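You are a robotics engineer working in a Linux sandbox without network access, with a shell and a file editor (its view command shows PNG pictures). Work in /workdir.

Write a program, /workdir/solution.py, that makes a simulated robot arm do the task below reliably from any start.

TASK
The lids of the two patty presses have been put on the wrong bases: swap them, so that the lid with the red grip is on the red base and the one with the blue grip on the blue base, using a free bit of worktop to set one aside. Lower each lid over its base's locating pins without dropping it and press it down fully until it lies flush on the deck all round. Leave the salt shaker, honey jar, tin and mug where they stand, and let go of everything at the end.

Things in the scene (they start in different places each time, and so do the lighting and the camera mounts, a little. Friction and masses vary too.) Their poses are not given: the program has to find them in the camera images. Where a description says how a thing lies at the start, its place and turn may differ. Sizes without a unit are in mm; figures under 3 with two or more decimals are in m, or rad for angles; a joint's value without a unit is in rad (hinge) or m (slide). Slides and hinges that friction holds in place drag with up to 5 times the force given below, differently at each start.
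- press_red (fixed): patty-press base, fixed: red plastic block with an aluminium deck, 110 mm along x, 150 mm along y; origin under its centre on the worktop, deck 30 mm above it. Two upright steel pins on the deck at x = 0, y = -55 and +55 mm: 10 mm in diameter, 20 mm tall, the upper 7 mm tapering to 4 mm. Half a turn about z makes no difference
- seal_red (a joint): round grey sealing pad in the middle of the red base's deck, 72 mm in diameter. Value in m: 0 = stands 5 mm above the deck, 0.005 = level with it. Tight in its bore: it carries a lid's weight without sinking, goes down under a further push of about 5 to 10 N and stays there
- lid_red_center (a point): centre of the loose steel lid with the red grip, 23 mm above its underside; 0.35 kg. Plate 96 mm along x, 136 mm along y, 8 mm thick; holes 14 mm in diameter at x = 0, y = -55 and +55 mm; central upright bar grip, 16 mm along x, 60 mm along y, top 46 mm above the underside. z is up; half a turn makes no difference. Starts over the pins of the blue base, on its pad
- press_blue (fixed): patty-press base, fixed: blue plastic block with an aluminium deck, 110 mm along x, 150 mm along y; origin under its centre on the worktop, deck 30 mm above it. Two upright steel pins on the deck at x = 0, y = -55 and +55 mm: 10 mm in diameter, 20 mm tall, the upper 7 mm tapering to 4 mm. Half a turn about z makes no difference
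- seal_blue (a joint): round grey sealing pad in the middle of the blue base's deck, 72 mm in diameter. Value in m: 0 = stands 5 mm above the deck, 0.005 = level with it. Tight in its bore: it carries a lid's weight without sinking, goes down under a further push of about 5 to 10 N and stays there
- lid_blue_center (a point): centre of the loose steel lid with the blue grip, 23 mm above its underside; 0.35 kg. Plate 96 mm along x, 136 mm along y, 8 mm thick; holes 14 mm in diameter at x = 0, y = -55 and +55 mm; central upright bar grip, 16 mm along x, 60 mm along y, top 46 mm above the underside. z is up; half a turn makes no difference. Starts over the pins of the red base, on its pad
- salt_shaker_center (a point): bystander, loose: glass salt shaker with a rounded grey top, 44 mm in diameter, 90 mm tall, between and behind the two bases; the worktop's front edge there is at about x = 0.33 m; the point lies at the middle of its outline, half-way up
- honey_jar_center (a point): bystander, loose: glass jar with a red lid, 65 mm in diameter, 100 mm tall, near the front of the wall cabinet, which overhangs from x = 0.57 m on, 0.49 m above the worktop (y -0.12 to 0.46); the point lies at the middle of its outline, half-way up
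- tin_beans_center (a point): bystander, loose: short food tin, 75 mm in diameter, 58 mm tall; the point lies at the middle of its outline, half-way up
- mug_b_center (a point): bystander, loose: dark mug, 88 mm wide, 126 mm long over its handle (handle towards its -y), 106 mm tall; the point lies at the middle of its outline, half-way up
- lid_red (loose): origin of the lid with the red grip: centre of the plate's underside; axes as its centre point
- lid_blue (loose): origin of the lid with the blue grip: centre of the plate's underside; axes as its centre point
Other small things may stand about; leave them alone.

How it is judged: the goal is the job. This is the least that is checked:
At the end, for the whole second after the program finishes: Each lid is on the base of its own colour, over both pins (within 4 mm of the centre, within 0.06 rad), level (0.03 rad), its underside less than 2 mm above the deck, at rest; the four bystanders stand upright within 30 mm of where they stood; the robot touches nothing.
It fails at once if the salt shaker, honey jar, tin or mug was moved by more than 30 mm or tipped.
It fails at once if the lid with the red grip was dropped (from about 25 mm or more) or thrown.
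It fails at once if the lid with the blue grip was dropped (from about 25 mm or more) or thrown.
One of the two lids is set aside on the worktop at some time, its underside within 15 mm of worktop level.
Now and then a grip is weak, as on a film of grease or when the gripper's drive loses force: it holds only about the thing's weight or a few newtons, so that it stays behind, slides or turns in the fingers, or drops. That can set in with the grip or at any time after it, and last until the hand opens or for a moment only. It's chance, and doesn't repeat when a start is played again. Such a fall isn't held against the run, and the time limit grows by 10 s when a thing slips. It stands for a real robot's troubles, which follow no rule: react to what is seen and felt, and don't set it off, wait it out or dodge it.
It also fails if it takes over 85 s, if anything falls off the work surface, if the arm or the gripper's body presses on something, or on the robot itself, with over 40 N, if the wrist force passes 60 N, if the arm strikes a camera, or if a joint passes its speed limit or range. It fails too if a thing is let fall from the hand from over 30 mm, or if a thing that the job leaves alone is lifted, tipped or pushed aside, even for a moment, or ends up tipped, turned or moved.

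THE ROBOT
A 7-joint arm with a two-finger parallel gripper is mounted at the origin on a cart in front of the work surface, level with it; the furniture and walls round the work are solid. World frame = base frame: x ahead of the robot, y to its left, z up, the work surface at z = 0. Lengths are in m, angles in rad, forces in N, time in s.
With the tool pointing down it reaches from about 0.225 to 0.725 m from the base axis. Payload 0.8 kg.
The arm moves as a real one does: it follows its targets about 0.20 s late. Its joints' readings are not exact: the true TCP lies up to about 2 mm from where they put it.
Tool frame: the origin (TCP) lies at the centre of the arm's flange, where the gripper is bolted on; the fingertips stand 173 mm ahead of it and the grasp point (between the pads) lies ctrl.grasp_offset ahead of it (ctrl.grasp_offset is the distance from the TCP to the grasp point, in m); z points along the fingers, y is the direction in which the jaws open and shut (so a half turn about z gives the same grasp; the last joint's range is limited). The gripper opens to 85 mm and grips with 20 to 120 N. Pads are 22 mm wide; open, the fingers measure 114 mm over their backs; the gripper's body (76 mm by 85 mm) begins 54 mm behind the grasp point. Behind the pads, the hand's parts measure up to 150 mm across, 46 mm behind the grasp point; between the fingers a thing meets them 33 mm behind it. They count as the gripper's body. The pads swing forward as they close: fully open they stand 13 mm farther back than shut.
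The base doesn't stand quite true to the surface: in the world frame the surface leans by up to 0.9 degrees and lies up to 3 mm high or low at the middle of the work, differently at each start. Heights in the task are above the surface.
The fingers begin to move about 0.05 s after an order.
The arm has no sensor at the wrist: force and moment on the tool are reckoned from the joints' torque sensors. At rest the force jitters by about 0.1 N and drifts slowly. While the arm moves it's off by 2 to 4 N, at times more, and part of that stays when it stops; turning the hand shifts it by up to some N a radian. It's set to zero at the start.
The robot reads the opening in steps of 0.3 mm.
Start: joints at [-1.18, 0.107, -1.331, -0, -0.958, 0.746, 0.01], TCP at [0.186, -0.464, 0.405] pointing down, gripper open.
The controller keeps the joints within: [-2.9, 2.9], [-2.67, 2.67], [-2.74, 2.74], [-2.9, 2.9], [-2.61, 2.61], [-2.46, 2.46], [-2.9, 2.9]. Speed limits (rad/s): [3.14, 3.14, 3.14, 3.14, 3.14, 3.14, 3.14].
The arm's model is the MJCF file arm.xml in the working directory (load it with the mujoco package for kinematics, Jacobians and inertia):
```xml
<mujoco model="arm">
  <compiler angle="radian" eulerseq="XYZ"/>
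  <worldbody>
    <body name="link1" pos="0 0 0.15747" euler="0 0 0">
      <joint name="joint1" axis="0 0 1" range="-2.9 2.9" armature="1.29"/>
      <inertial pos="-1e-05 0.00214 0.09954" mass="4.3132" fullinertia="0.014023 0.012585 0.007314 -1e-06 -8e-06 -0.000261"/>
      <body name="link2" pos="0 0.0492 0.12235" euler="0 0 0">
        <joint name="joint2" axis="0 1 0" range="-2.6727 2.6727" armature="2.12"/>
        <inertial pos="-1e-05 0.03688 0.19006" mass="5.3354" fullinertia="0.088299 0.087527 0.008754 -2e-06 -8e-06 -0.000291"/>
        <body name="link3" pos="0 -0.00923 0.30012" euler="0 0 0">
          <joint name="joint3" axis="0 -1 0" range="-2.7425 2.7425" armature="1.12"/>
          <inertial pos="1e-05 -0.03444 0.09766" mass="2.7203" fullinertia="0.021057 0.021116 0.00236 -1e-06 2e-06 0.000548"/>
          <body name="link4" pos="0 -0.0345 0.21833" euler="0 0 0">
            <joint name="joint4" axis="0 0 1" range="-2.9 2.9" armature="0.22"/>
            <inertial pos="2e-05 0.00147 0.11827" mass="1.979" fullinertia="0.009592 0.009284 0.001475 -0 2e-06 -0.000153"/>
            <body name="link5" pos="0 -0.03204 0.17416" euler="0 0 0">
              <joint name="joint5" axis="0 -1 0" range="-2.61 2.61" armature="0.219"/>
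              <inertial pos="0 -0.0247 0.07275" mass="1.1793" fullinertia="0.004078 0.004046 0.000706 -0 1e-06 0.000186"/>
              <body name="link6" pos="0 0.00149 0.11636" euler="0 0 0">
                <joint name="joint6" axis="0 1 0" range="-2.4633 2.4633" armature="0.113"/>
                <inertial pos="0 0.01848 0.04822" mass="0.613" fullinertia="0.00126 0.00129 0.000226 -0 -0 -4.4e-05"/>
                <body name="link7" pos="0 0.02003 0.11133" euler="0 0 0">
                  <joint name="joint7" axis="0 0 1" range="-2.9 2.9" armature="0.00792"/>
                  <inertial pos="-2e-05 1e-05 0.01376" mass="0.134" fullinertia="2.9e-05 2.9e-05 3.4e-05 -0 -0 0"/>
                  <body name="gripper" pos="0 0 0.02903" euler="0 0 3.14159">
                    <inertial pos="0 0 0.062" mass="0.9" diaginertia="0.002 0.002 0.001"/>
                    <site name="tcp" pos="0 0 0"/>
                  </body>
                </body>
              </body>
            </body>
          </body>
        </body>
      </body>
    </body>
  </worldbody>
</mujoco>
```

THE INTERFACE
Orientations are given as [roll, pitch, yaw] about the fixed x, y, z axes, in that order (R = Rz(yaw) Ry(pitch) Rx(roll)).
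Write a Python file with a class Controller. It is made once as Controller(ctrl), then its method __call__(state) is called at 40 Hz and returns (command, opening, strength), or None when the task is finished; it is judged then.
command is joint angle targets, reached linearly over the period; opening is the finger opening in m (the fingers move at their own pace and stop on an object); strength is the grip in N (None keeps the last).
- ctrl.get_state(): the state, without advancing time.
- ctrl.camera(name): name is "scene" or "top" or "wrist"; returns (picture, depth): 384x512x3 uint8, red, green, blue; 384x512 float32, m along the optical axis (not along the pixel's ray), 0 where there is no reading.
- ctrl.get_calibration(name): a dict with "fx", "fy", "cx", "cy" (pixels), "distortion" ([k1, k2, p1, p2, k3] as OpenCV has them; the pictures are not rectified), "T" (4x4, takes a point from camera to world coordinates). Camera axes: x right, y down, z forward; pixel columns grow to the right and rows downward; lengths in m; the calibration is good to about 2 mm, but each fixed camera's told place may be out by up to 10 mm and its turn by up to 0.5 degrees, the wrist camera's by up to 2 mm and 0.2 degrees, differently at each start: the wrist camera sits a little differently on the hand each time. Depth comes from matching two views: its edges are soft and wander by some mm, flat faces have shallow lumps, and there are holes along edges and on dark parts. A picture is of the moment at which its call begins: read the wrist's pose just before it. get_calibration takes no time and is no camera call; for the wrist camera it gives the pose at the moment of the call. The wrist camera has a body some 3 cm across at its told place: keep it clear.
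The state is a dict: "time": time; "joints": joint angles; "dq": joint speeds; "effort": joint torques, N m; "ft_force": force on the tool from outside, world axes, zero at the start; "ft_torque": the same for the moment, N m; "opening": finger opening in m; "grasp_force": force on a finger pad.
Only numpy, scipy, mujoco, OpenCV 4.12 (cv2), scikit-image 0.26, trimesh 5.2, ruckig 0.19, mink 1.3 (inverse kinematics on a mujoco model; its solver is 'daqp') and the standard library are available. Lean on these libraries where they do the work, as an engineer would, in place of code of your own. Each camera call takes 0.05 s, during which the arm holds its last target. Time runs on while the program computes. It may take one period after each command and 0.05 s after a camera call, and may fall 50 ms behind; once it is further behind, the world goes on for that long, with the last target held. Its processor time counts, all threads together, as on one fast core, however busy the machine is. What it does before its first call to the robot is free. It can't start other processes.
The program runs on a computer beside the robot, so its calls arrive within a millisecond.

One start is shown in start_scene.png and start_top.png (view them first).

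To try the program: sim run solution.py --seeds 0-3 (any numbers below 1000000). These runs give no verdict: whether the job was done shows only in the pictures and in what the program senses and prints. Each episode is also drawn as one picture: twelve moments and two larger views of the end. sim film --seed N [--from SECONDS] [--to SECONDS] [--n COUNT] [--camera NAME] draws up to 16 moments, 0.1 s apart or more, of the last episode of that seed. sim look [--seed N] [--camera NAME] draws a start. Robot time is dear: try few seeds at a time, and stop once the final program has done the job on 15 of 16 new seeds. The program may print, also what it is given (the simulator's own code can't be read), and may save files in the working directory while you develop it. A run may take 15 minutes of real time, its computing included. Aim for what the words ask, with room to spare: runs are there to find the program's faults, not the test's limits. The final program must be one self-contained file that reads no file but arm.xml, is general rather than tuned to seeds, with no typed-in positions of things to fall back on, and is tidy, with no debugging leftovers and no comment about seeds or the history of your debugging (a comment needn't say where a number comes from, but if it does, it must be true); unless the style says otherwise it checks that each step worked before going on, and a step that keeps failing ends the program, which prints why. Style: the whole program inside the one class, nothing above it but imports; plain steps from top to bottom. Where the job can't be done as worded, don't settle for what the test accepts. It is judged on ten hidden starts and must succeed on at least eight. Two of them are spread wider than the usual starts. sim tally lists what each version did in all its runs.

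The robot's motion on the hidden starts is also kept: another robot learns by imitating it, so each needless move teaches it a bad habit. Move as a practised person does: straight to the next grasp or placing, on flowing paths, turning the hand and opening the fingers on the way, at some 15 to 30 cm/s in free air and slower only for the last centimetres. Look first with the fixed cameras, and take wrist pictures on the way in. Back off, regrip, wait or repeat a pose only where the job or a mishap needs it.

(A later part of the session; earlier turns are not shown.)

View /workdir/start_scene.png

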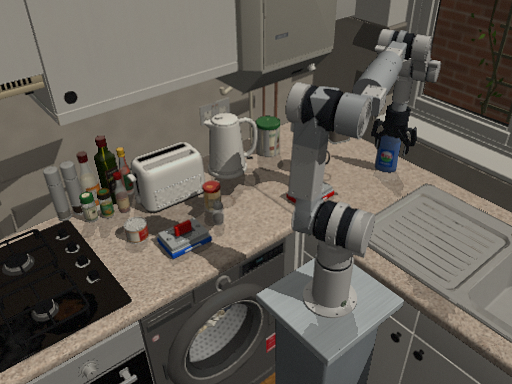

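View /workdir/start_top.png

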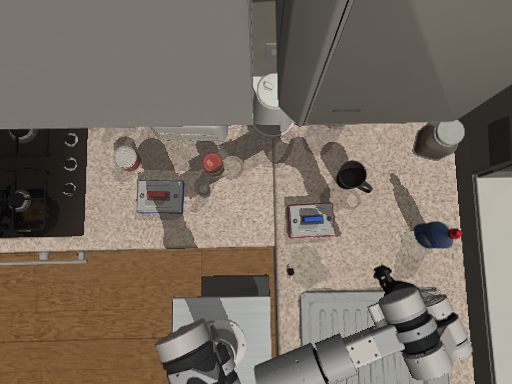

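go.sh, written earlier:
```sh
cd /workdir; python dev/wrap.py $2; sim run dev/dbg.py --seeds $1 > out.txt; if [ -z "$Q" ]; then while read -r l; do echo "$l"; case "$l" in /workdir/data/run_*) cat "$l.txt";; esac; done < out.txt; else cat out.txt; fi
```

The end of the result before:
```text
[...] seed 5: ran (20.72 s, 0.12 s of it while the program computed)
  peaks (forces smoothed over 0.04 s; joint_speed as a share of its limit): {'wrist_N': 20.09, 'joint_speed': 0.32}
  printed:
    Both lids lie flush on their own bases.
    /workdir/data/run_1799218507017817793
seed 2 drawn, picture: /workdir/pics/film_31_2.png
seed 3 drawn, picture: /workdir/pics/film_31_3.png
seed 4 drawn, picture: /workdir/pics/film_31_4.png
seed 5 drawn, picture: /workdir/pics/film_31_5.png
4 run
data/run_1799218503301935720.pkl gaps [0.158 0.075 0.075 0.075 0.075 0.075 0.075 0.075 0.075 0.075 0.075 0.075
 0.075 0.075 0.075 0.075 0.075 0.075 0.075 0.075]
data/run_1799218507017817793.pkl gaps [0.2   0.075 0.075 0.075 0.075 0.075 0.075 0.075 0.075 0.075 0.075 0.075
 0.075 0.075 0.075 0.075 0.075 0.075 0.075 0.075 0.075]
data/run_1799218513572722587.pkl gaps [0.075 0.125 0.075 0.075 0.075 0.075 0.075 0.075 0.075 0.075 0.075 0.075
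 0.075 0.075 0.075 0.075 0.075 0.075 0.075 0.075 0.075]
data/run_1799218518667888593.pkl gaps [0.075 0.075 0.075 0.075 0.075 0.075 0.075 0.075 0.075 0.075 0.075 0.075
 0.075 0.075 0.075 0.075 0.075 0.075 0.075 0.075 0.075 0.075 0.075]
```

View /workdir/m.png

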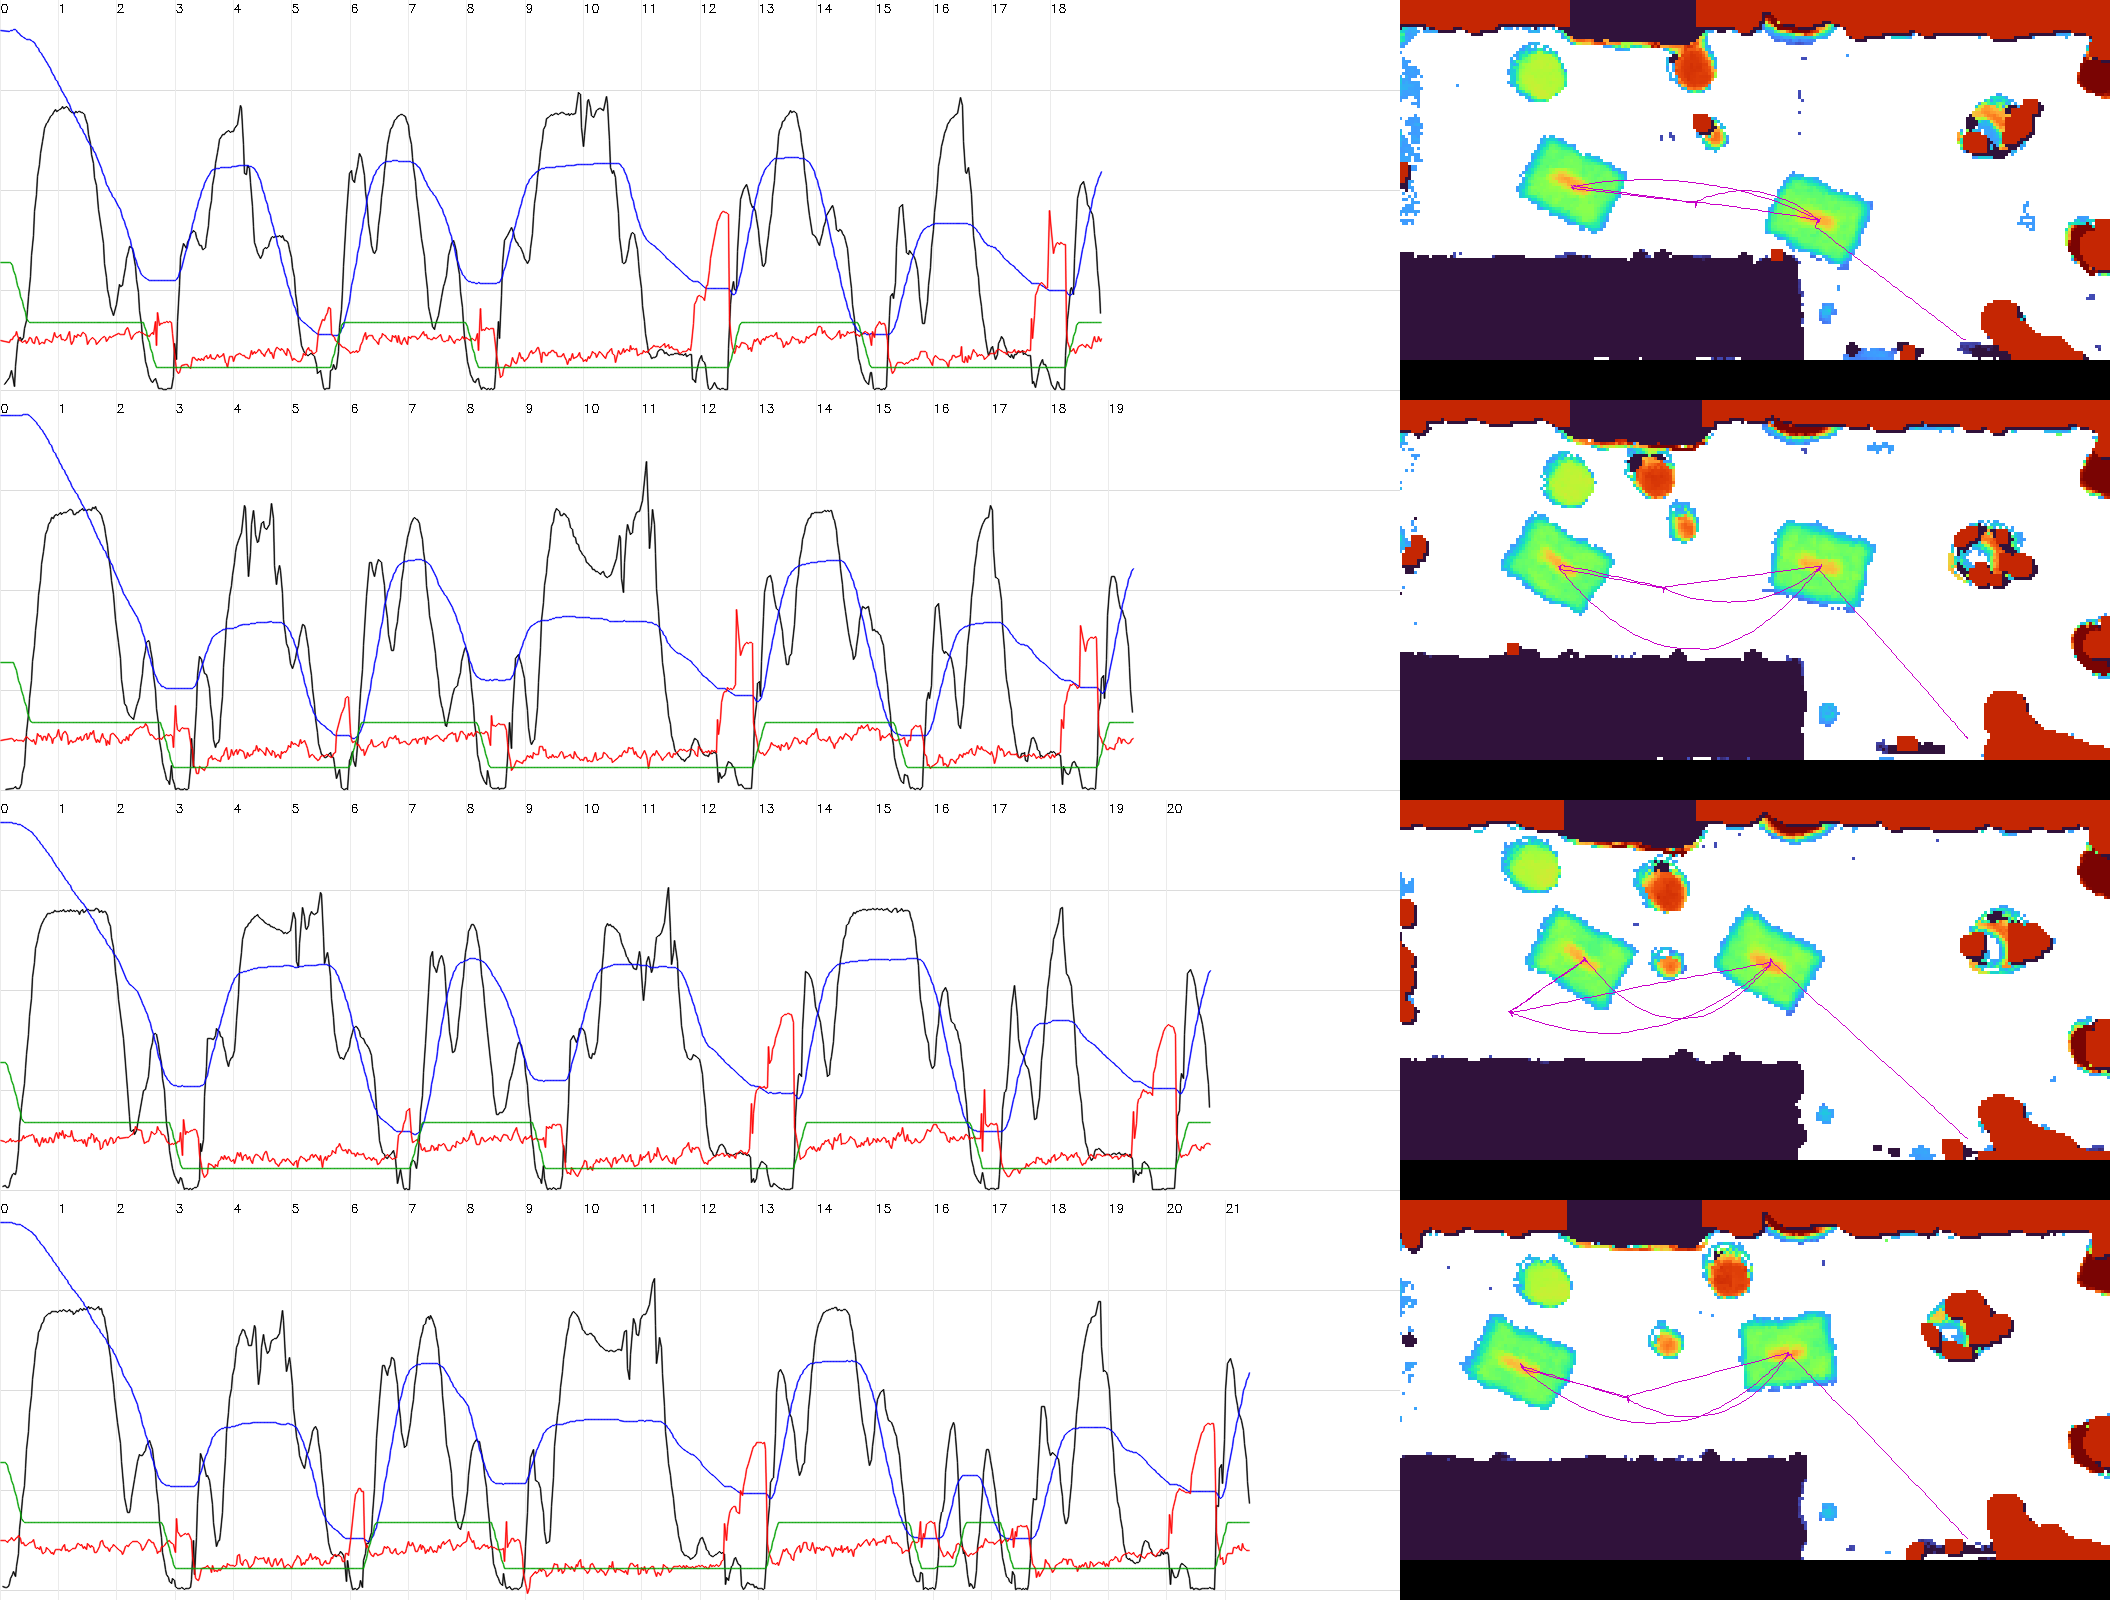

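```bash
cd /workdir; rm data/run_*; cat > dev/ed.py <<'E'
class F:
    def __init__(s,p): s.p=p; s.s=open(p).read()
    def rep(s,a,b):
        assert a in s.s,a
        s.s=s.s.replace(a,b)
    def between(s,a,b,new):
        i=s.s.index(a);j=s.s.index(b,i);s.s=s.s[:i]+new+s.s[j:]
    def save(s): open(s.p,'w').write(s.s)
E
PYTHONPATH=dev python - <<'E'
from ed import F
f=F('solution.py');rep,between=f.rep,f.between
rep('''        self.fit_worktop(self.overview, (0.03, 0.015, 0.008, 0.005))
        self.overview.heights = self.height(self.overview.points)
''','''        self.worktop = self.overview.worktop
''')
between('        points = cv2.transform(self.rays','    def look(','''        points, valid = cv2.transform(self.rays[camera] * depth[..., None], lens["T"][:3]), depth > 0
        noise = 0.0015 if camera == "wrist" else 0.004

        # Each camera has its own errors, so heights are taken from the worktop as it shows in the same picture.
        sample = points[::5, ::5][valid[::5, ::5]]
        radius = np.linalg.norm(sample[:, :2], axis=1)
        sample = sample[(sample[:, 0] > 0.22) & (radius > 0.28) & (radius < 0.7)]
        worktop = self.fit_plane(sample, self.worktop, (0.025, 5 * noise, 2 * noise, noise))
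        worktop = self.worktop if worktop is None else worktop
        return SimpleNamespace(picture=picture, points=points, valid=valid, heights=self.height(points, worktop),
                               worktop=worktop, eye=lens["T"][:3, 3], focal=lens["fx"], noise=noise)

''')
rep('"""Takes a picture and puts its pixels into the world frame."""','"""Takes a picture, puts its pixels into the world frame and fits the worktop to them."""')
rep("        self.fit_worktop(view, (0.02, 0.007, 0.003, 0.0015))\n","        self.worktop = view.worktop\n")
between("    def fit_worktop(","    @staticmethod\n    def fit_plane","")
rep('''        heights = self.height(view.points)
        coloured &= ~view.valid | ((heights > self.DECK + 0.005) & (heights < 0.22))''','''        coloured &= ~view.valid | ((view.heights > self.DECK + 0.005) & (view.heights < 0.22))''')
rep("self.height(plate.mean(0)) <","self.height(plate.mean(0), view.worktop) <")
rep("cv2.medianBlur(self.height(view.points), 5)","cv2.medianBlur(view.heights, 5)")
rep('''    def height(self, points):
        a, b, c = self.worktop.tolist()''','''    def height(self, points, worktop=None):
        a, b, c = (self.worktop if worktop is None else worktop).tolist()''')
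between("        overhead = self.at_height(self.goal *","    # ------------------------------------------------------------------ checks",'''        self.move(self.at_height(self.goal * [1, 1, 1, 1, 0, 0], self.TRAVEL_HEIGHT + 0.01), self.FAST)
        yield from self.run_until(lambda: not self.strokes)
        yield from self.run_for(0.1)
        if not (yield from self.look(colour)) and not self.look_from_above(colour):
            self.move(self.start, self.FAST)    # out of the top camera's way
            yield from self.run_until(lambda: self.look_from_above(colour) if not self.strokes else False)
        if not self.wrist_allows(self.lids[colour]):
            self.lids[colour] = self.half_turned(self.lids[colour])

''')
rep('''            yield from self.run_until(lambda: self.look_from_above(colour) if not self.strokes else False)
''','''            yield from self.run_until(lambda: not self.strokes)
            if not self.look_from_above(colour):
                raise self.GiveUp(f"the {colour} lid is nowhere to be seen with its grip up")
''')
rep('''    def look_for(self''','''    def look_from_above(self, colour):
        """Finds a lid roughly with the top camera; tells whether it was seen."""
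        view = self.capture("top")
        lid = self.find_lid(view, colour)
        if lid is not None:
            lid[2, 3] += self.height(lid[:3, 3], view.worktop) - self.height(lid[:3, 3])
            self.lids[colour] = self.turned_like(lid, self.hand)
        return lid is not None

    def look_for(self''')
rep('''            expected = self.lids[colour] if self.in_hand is None else self.hand
            lid = self.fit_plate(view, lid if lid[:3, 1] @ expected[:3, 1] > 0 else self.half_turned(lid))
''','''            lid = self.fit_plate(view, self.turned_like(lid, self.hand))
''')
rep('''    def raised(self''','''    def turned_like(self, frame, model):
        return frame if frame[:3, 1] @ model[:3, 1] > 0 else self.half_turned(frame)

    def raised(self''')
rep('''        grasp = self.grasp_pose(colour)
        if self.distance_to(grasp) > 0.008 or abs(self.goal[3] - grasp[3]) > 0.1:
''','''        grasp, other = self.grasp_pose(colour), self.other(colour)
        if self.distance_to(grasp) > 0.008 or abs(self.goal[3:] - grasp[3:]).max() > 0.1 or other not in self.bases:
''')
rep("            other = self.other(colour)\n            if other not in","            if other not in")
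rep("lambda: self.distance_to(hover) < 0.03)","lambda: self.distance_to(hover) < 0.03 and abs(self.pose_of(self.hand) - hover)[3:].max() < 0.2)")
rep('''        self.opening = 0.0
''','''        self.opening, self.free_force = 0.0, self.state["ft_force"].copy()
''')
rep('''self.lids[colour]
        self.free_force = self.state["ft_force"].copy()
''','''self.lids[colour]
''')
rep("            if gap < -0.012:\n","            if self.height(self.hand[:3, 3]) < floor + 0.020:\n")
rep("self.target_pose()[2] > start - 0.002","self.target_pose()[2] > start")
between("        worktop = cv2.morphologyEx(np.uint8(grid > -0.02)","\n        # The wrist camera shows small",'''        worktop = cv2.morphologyEx(np.uint8(grid > -0.02), cv2.MORPH_CLOSE, np.ones((25, 25)))
        self.inside_edge = cv2.erode(worktop, np.ones((15, 15))) > 0
        gaps = cv2.morphologyEx(np.uint8(self.inside_edge & (grid == -1)), cv2.MORPH_OPEN, np.ones((3, 3)))
        grid[gaps > 0] = self.MUG_TOP
''')
rep('''            risky = under.any(1) | ~self.over_worktop[tuple(cells.T)]
''','''            risk = under.any(1).mean() + 6 * (~self.inside_edge[tuple(cells.T)]).mean()    # should the lid fall
''')
rep("(1 + risky.mean())","(1 + risk)")
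f.save()
E
cat > dev/inj.py <<'E'

_call=Controller.__call__
def call(s,st):
    r=_call(s,st)
    if not hasattr(s,'plan'):
        g=np.random.default_rng(time.time_ns()); s.plan=[(k,g.uniform(.1,.95)) for k in (1,2,3)]; s.until=-1; s.done=set(); print(s.plan)
    if r is None: return r
    if s.tag=='carry' and s.strokes:
        k=max(s.strokes,key=lambda k:k.length)
        idx=1 if len(s.bases)==1 else (2 if not any(s.is_flush(c) for c in s.bases) else 3)
        near=min(np.linalg.norm(s.bystanders[:,:2]-s.hand[:2,3],axis=1))
        if idx not in s.done and k.length>.08 and 1-k.left/k.length>s.plan[idx-1][1] and near>.085:
            s.done.add(idx); s.until=st['time']+.15; print('INJECT',idx,round(st['time'],2),s.hand[:3,3].round(3))
    if st['time']<s.until: return r[0],.024,r[2]
    return r
Controller.__call__=call
E
Q=1 bash dev/go.sh 12-15 dev/inj.py; python dev/plot.py 4
```

View /workdir/m.png

```text
seed 12: ran (31.62 s)
  peaks (forces smoothed over 0.04 s; joint_speed as a share of its limit): {'wrist_N': 37.67, 'joint_speed': 0.45}
  printed:
    [(1, 0.40125558981728504), (2, 0.11463953778515228), (3, 0.7941520650544428)]
    3.0 s, blue lid: it slid in the fingers as it was lifted
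    INJECT 1 4.85 [ 0.388 -0.321  0.113]
    5.1 s, blue lid: it slipped out of the fingers
    INJECT 2 10.62 [0.449 0.254 0.109]
    11.0 s, red lid: it slipped out of the fingers
    INJECT 3 23.4 [0.444 0.111 0.194]
    23.7 s, blue lid: it slipped out of the fingers
    Both lids lie flush on their own bases.
    /workdir/data/run_1799218808566874020
seed 13: ran (30.37 s, 0.05 s of it while the program computed)
  peaks (forces smoothed over 0.04 s; joint_speed as a share of its limit): {'wrist_N': 24.55, 'joint_speed': 0.35}
  printed:
    [(1, 0.6134209640930619), (2, 0.46364054505052144), (3, 0.16963896707093384)]
    INJECT 1 4.62 [ 0.406 -0.056  0.113]
    5.0 s, blue lid: it slipped out of the fingers
    INJECT 2 10.25 [0.389 0.137 0.115]
    10.6 s, red lid: it slipped out of the fingers
    INJECT 3 20.2 [0.419 0.01  0.11 ]
    20.6 s, blue lid: it slipped out of the fingers
    23.6 s, blue lid: it slid in the fingers as it was lifted
    Both lids lie flush on their own bases.
    /workdir/data/run_1799218797714392133
seed 14: ran (27.81 s, 0.06 s of it while the program computed)
  peaks (forces smoothed over 0.04 s; joint_speed as a share of its limit): {'wrist_N': 22.52, 'joint_speed': 0.36}
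  printed:
    [(1, 0.8625408492910108), (2, 0.7006057502446721), (3, 0.8236352933611191)]
    INJECT 1 4.93 [0.394 0.062 0.11 ]
    5.3 s, blue lid: it slipped out of the fingers
    INJECT 2 10.01 [0.398 0.03  0.11 ]
    10.3 s, red lid: it slipped out of the fingers
    20.2 s, blue lid: it slid in the fingers as it was lifted
    INJECT 3 22.06 [0.38  0.168 0.107]
    22.4 s, blue lid: it slipped out of the fingers
    23.21 look recover blue NONE cpu 17 inhand [ 41.   65.3 -82.8] rot [-0.06  -0.     0.006] h 74.0..75.2 F [ 1.6 -0.1 -0.6]
    Giving up: the blue lid is nowhere to be seen with its grip up
    /workdir/data/run_1799218758409690239
seed 15: ran (30.91 s, 0.06 s of it while the program computed)
  peaks (forces smoothed over 0.04 s; joint_speed as a share of its limit): {'wrist_N': 24.54, 'joint_speed': 0.37}
  printed:
    [(1, 0.6169108122160786), (2, 0.8118606310416041), (3, 0.42255550912086803)]
    INJECT 1 3.73 [ 0.444 -0.259  0.108]
    4.1 s, red lid: it slipped out of the fingers
    INJECT 2 10.26 [ 0.376 -0.151  0.112]
    10.53 look carry blue NONE cpu 28 inhand [ 25.  -40.3 -41.5] rot [-0.037  0.    -0.003] h 71.4..71.7 F [-2.4  2.9 -1.8]
    10.6 s, blue lid: it slipped out of the fingers
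    11.41 look recover blue NONE cpu 28 inhand [ 15.7 -19.9 -87.7] rot [-0.022 -0.007 -0.015] h 72.3..72.5 F [ 1.3 -1.7 -2.4]
    INJECT 3 23.06 [ 0.385 -0.035  0.146]
    23.4 s, red lid: it slipped out of the fingers
    Both lids lie flush on their own bases.
    /workdir/data/run_1799218817888722945
seed 12 drawn, picture: /workdir/pics/film_35_12.png
seed 13 drawn, picture: /workdir/pics/film_35_13.png
seed 14 drawn, picture: /workdir/pics/film_35_14.png
seed 15 drawn, picture: /workdir/pics/film_35_15.png
4 run
data/run_1799218758409690239.pkl gaps [0.133 0.075 0.075 0.075 0.075 0.075 0.075 0.075 0.075 0.075 0.075 0.075
 0.075 0.075 0.075 0.075 0.075 0.075 0.075 0.075 0.075 0.075 0.075 0.075
 0.075 0.125]
data/run_1799218797714392133.pkl gaps [0.125 0.075 0.075 0.075 0.075 0.075 0.075 0.075 0.075 0.075 0.075 0.075
 0.075 0.075 0.075 0.075 0.075 0.075 0.075 0.075 0.075 0.075 0.075 0.075
 0.075 0.075 0.075 0.075 0.075 0.075 0.075 0.075 0.075 0.075 0.075 0.075]
data/run_1799218808566874020.pkl gaps [0.075 0.075 0.075 0.075 0.075 0.075 0.075 0.075 0.075 0.075 0.075 0.075
 0.075 0.075 0.075 0.075 0.075 0.075 0.075 0.075 0.075 0.075 0.075 0.075
 0.075 0.075 0.075 0.075 0.075 0.075 0.075 0.075 0.075 0.075 0.075]
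data/run_1799218817888722945.pkl gaps [0.133 0.075 0.075 0.075 0.075 0.075 0.075 0.075 0.075 0.075 0.075 0.075
 0.125 0.075 0.075 0.075 0.075 0.075 0.075 0.075 0.075 0.075 0.075 0.075
 0.075 0.075 0.075 0.075 0.075 0.075 0.075]
```

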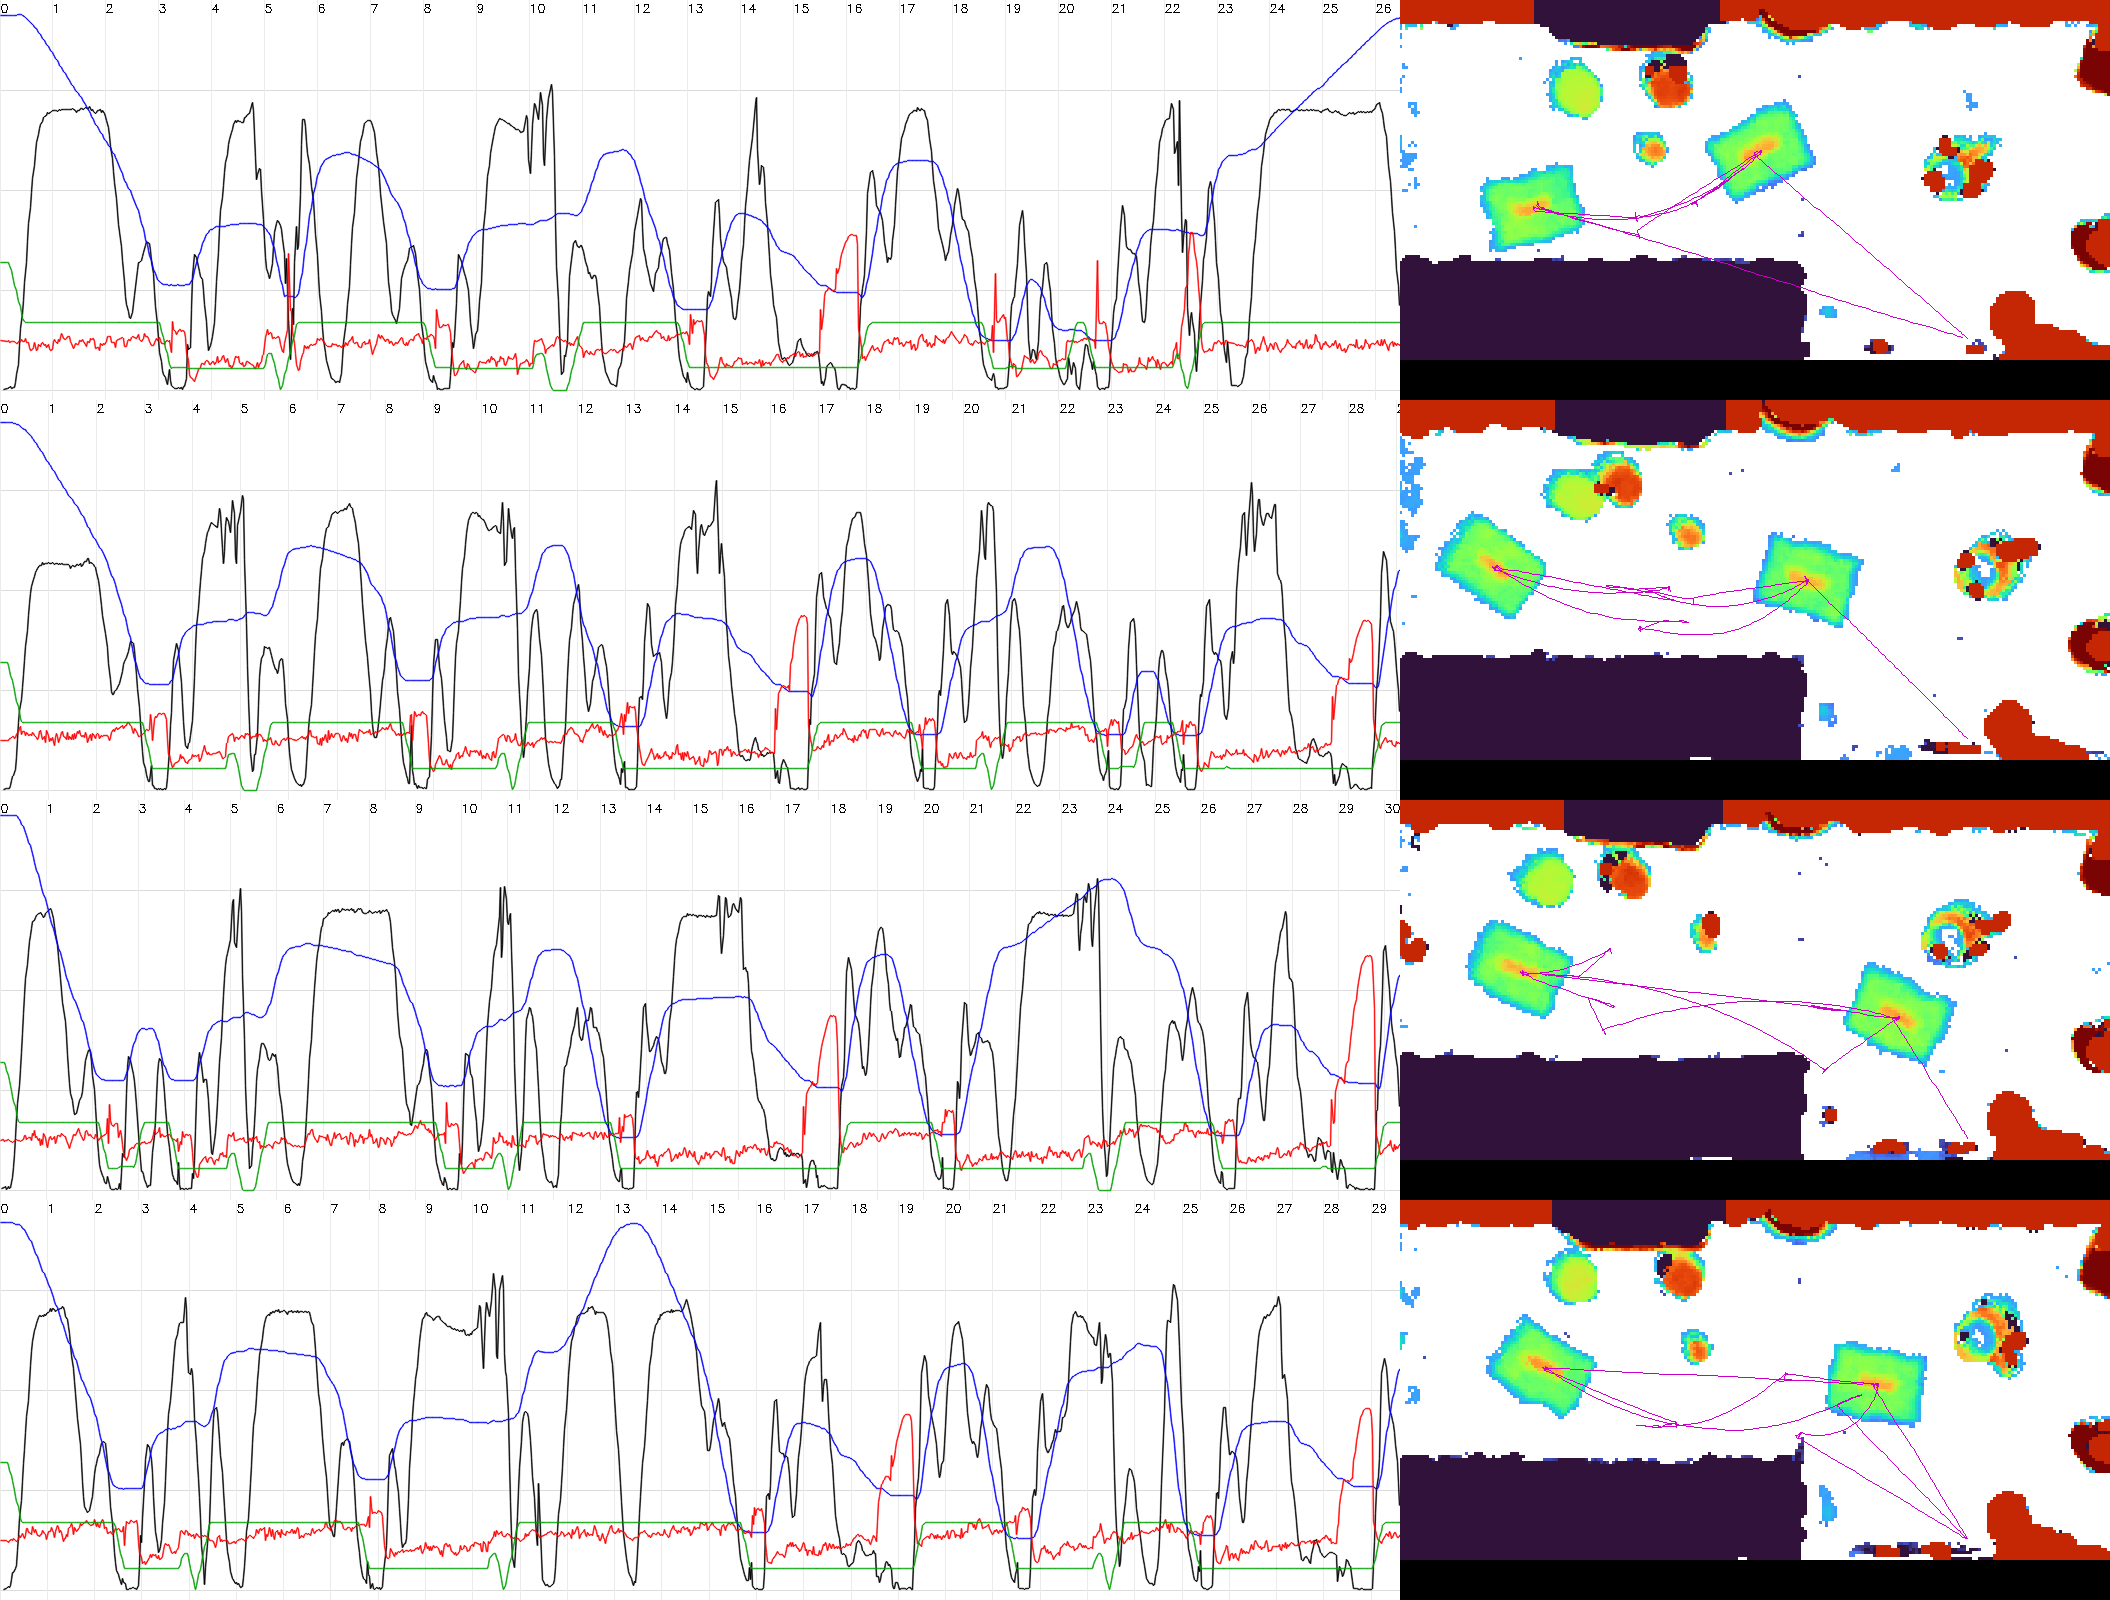

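```bash
cd /workdir; cat data/run_1799218808566874020.txt | cut -c1-170; tail -12 data/run_1799218758409690239.txt | cut -c1-170; python - <<'E'
import pickle,cv2,numpy as np
ims=[]
for f in ('data/run_1799218758409690239.pkl','data/run_1799218817888722945.pkl'):
    for v in pickle.load(open(f,'rb'))['views']: ims.append(v[2]); print(v[1],v[-1])
cv2.imwrite('m.png',np.hstack(ims)[...,::-1])
E
```

View /workdir/m.png

View /workdir/pics/film_35_14.png

```text
1.32 look reach blue ok cpu 169 inhand [ -16.1  -10.1 -117.2] rot [-0.014 -0.005  0.007] h 34.9..35.2 F [-0.7  1.8  1.4]
1.62 look reach blue ok cpu 100 inhand [ -3.1   8.7 -86.7] rot [ 0.072 -0.006  0.009] h 35.0..35.0 F [-1.8  1.1  1. ]
plan blue [ 0.386 -0.347  0.039 -3.519] -> [ 4.100e-01 -1.650e-01  3.000e-03 -3.527e+00] [array([-0.,  0.]), np.float64(0.075), np.float64(0.075)]
2.80 look lift blue ok cpu 36 inhand [  0.3   0.2 -45.5] rot [-0.003  0.002 -0.002] h 34.8..35.1 F [ 0.5  0.3 -3.1]
2.98 look recover blue ok cpu 43 inhand [  1.4  -0.6 -65.2] rot [-0.006 -0.001 -0.003] h 34.8..35.1 F [ 0.8  0.1 -1.7]
plan blue [ 0.385 -0.347  0.039 -3.524] -> [ 4.100e-01 -1.650e-01  3.000e-03 -3.527e+00] [array([-0.,  0.]), np.float64(0.075), np.float64(0.075)]
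4.33 look lift blue ok cpu 50 inhand [  0.5  -0.3 -34.2] rot [-0.001  0.003 -0.001] h 45.7..46.2 F [ 1.6 -2.3 -5.7]
4.95 look carry blue ok cpu 47 inhand [  1.   -0.2 -40. ] rot [ 0.     0.001 -0.003] h 68.5..69.6 F [-1.4 -1.5  0.2]
5.12 look carry blue ok cpu 51 inhand [ 12.4  26.3 -75. ] rot [-0.065  0.367  0.042] h 16.8..56.0 F [-0.2 -3.5 -0.9]
6.28 look recover blue ok cpu 38 inhand [ 100.7   11.7 -158.6] rot [-0.192  0.01   0.002] h -0.3..-0.0 F [-0.4 -1.6 -1.6]
8.62 look reach red ok cpu 55 inhand [   8.1  -17.4 -111.7] rot [-0.085  0.006  0.01 ] h 34.9..35.1 F [-1.9 -1.   0.8]
8.93 look reach red ok cpu 44 inhand [  4.9   3.1 -89.1] rot [-0.061 -0.001  0.008] h 34.9..35.2 F [-1.6  0.1  0.6]
plan red [ 0.461  0.279  0.035 -3.598] -> [ 0.387 -0.347  0.034 -3.528] [array([-0.05 ,  0.006]), np.float64(0.075), np.float64(0.075)]
10.10 look lift red ok cpu 55 inhand [  0.7   0.2 -34.2] rot [-0.001  0.001 -0.002] h 45.1..45.3 F [ 1.6  2.5 -6.7]
10.72 look carry red ok cpu 52 inhand [  0.8  -0.2 -39.9] rot [-0.003  0.001 -0.001] h 70.1..70.3 F [-0.1  0.7 -1.7]
11.80 look recover red ok cpu 55 inhand [  36.6   45.1 -159.1] rot [0.064 0.012 0.006] h -0.1..0.1 F [-0.1  1.   0.1]
12.40 look reach red ok cpu 64 inhand [  16.8   20.8 -151.8] rot [0.034 0.008 0.003] h -0.1..0.1 F [-0.1  1.4  0.5]
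12.70 look reach red ok cpu 54 inhand [   1.7    2.4 -111.2] rot [0.017 0.003 0.002] h -0.3..0.1 F [-1.2  1.2  0.3]
plan red [ 0.367  0.144  0.    -3.503] -> [ 0.387 -0.347  0.034 -3.528] [array([0.039, 0.002]), np.float64(0.092), np.float64(0.075)]
13.90 look lift red ok cpu 49 inhand [  0.5   0.6 -34.6] rot [-0.006 -0.001 -0.   ] h 8.2..10.1 F [-1.2 -1.4 -4.8]
15.47 look carry red ok cpu 56 inhand [  0.7   0.5 -34.6] rot [-0.006 -0.    -0.002] h 90.5..90.8 F [ 1.6  0.6 -2.9]
15.95 look carry red ok cpu 48 inhand [  0.7   0.5 -34.6] rot [-0.007 -0.001 -0.001] h 90.2..90.7 F [-1.2 -0.  -2.7]
17.82 look press red ok cpu 58 inhand [  1.    0.7 -34.5] rot [-0.002 -0.004 -0.005] h 29.9..30.2 F [-4.3  2.1 21.2] onbase [-1.6  0.9  0.1] 0.004
18.35 look release red ok cpu 66 inhand [ -2.7   2.  -47.3] rot [-0.003  0.005  0.   ] h 29.9..30.0 F [ 0.3 -1.3  0.2] onbase [-2.1  0.9 -0. ] 0.004
19.32 look reach blue ok cpu 57 inhand [  24.5   -8.5 -150.9] rot [-0.031 -0.008 -0.001] h -0.3..0.0 F [ 0.8 -0.   3. ]
19.62 look reach blue ok cpu 63 inhand [   5.4   -0.9 -113.5] rot [-0.001 -0.008  0.   ] h -0.3..-0.2 F [-0.4 -0.4  2.7]
plan blue [ 3.000e-01 -2.260e-01  2.000e-03 -3.719e+00] -> [ 0.461  0.281  0.03  -3.597] [array([ 0.041, -0.013]), np.float64(0.128), np.float64(0.128)]
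20.85 look lift blue ok cpu 63 inhand [  0.6  -0.2 -34.6] rot [-0.005  0.001 -0.003] h -6.5..6.5 F [-1.1  0.  -6.1]
23.23 look carry blue ok cpu 60 inhand [  0.6  -0.6 -34.7] rot [-0.001  0.    -0.002] h 154.0..154.3 F [-0.4 -1.4 -5. ]
23.50 look carry blue ok cpu 61 inhand [  0.8  -0.4 -40.3] rot [ 0.002 -0.001 -0.003] h 154.7..155.3 F [ 0.1 -2.  -0.6]
23.68 look carry blue ok cpu 50 inhand [ -11.2    6.6 -156.6] rot [-0.028 -0.097 -0.488] h 7.5..80.4 F [ 0.5 -2.4 -1.1]
24.77 look recover blue ok cpu 56 inhand [ -66.4   26.8 -161.8] rot [-0.375  0.016 -0.002] h -0.1..0.2 F [0.3 0.6 2. ]
25.45 look reach blue ok cpu 60 inhand [ -24.2    3.9 -149.4] rot [-0.125  0.005  0.001] h -0.0..0.2 F [-0.2 -0.8  0.3]
25.75 look reach blue ok cpu 46 inhand [  -0.2    1.5 -112.9] rot [-0.01   0.001  0.003] h -0.1..0.0 F [-0.6  0.3  0.9]
plan blue [ 5.01e-01  1.32e-01  2.00e-03 -3.99e+00] -> [ 0.461  0.281  0.03  -3.597] [array([-0.012, -0.003]), np.float64(0.075), np.float64(0.075)]
26.93 look lift blue ok cpu 75 inhand [  0.7   0.7 -34.6] rot [-0.001 -0.     0.   ] h 7.9..10.4 F [-2.5  1.  -5.8]
27.75 look carry blue ok cpu 54 inhand [  0.7   0.5 -34.5] rot [ 0.001  0.    -0.   ] h 74.5..74.7 F [-0.9 -0.9 -4.6]
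28.93 look press blue ok cpu 47 inhand [  0.7   1.5 -41.1] rot [ 0.    -0.001  0.016] h 34.5..36.3 F [-0.6 -1.5 11. ] onbase [-1.4 -0.7  5.4] -0.001
29.43 look press blue ok cpu 50 inhand [  1.   1. -41.] rot [ 0.    -0.003  0.001] h 30.2..30.5 F [-8.7 -6.4 32.8] onbase [-1.1 -1.   0.4] -0.002
29.98 look release blue ok cpu 48 inhand [ -0.9  -2.4 -53.6] rot [-0.003  0.003 -0.007] h 30.0..30.3 F [ 1.8 -0.6 -0.6] onbase [-1.2 -1.1  0.2] -0.004
14.18 look carry red ok cpu 68 inhand [  1.3  -0.4 -34.1] rot [ 0.001 -0.    -0.004] h 74.7..90.1 F [-2.3  1.5 -5.2]
15.91 look press red ok cpu 45 inhand [  1.5  -0.2 -34. ] rot [ 0.002 -0.003 -0.009] h 30.0..30.4 F [-5.3  0.5 21.3] onbase [-1.3  1.5  0.3] 0.001
16.41 look release red ok cpu 45 inhand [ -1.7   2.1 -44.1] rot [ 0.002  0.004 -0.002] h 30.0..30.2 F [-0.3 -0.9  1.5] onbase [-1.8  1.8  0.2] 0.002
17.71 look reach blue ok cpu 58 inhand [  13.8  -20.9 -151.1] rot [-0.037 -0.008  0.002] h 0.1..0.2 F [-1.8  0.3  4.6]
18.01 look reach blue ok cpu 70 inhand [   4.2   -0.5 -116.5] rot [-0.003 -0.01   0.002] h -0.0..0.2 F [-1.3 -0.1  5.6]
plan blue [ 3.640e-01  8.700e-02 -1.000e-03 -3.011e+00] -> [ 0.405  0.258  0.028 -2.878] [array([-0.,  0.]), np.float64(0.075), np.float64(0.075)]
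19.23 look lift blue ok cpu 52 inhand [  0.9   0.3 -39.3] rot [-0.001  0.003 -0.005] h 4.6..5.7 F [-1.2  0.7 -6.7]
20.21 look recover blue ok cpu 52 inhand [  1.7   0.5 -41.3] rot [-0.002  0.012 -0.006] h -0.9..-0.2 F [-1.9 -0.1  0.2]
plan blue [ 3.580e-01  8.500e-02 -1.000e-03 -3.012e+00] -> [ 0.405  0.258  0.028 -2.878] [array([-0.,  0.]), np.float64(0.075), np.float64(0.075)]
21.13 look lift blue ok cpu 68 inhand [  1.   -0.5 -34.1] rot [-0.001  0.001  0.   ] h 7.4..8.7 F [-0.5 -0.3 -6.5]
22.06 look carry blue ok cpu 65 inhand [  1.2  -0.8 -34.1] rot [-0.002  0.001 -0.001] h 74.2..75.3 F [ 0.7 -2.1 -5.3]
23.21 look recover blue NONE cpu 17 inhand [ 41.   65.3 -82.8] rot [-0.06  -0.     0.006] h 74.0..75.2 F [ 1.6 -0.1 -0.6]
23.2083 [ 0.00794176 -0.00933152 -0.00330906]
10.5333 [0.0008131  0.01195931 0.00140055]
11.4083 [0.00065012 0.01221157 0.0015658 ]
```

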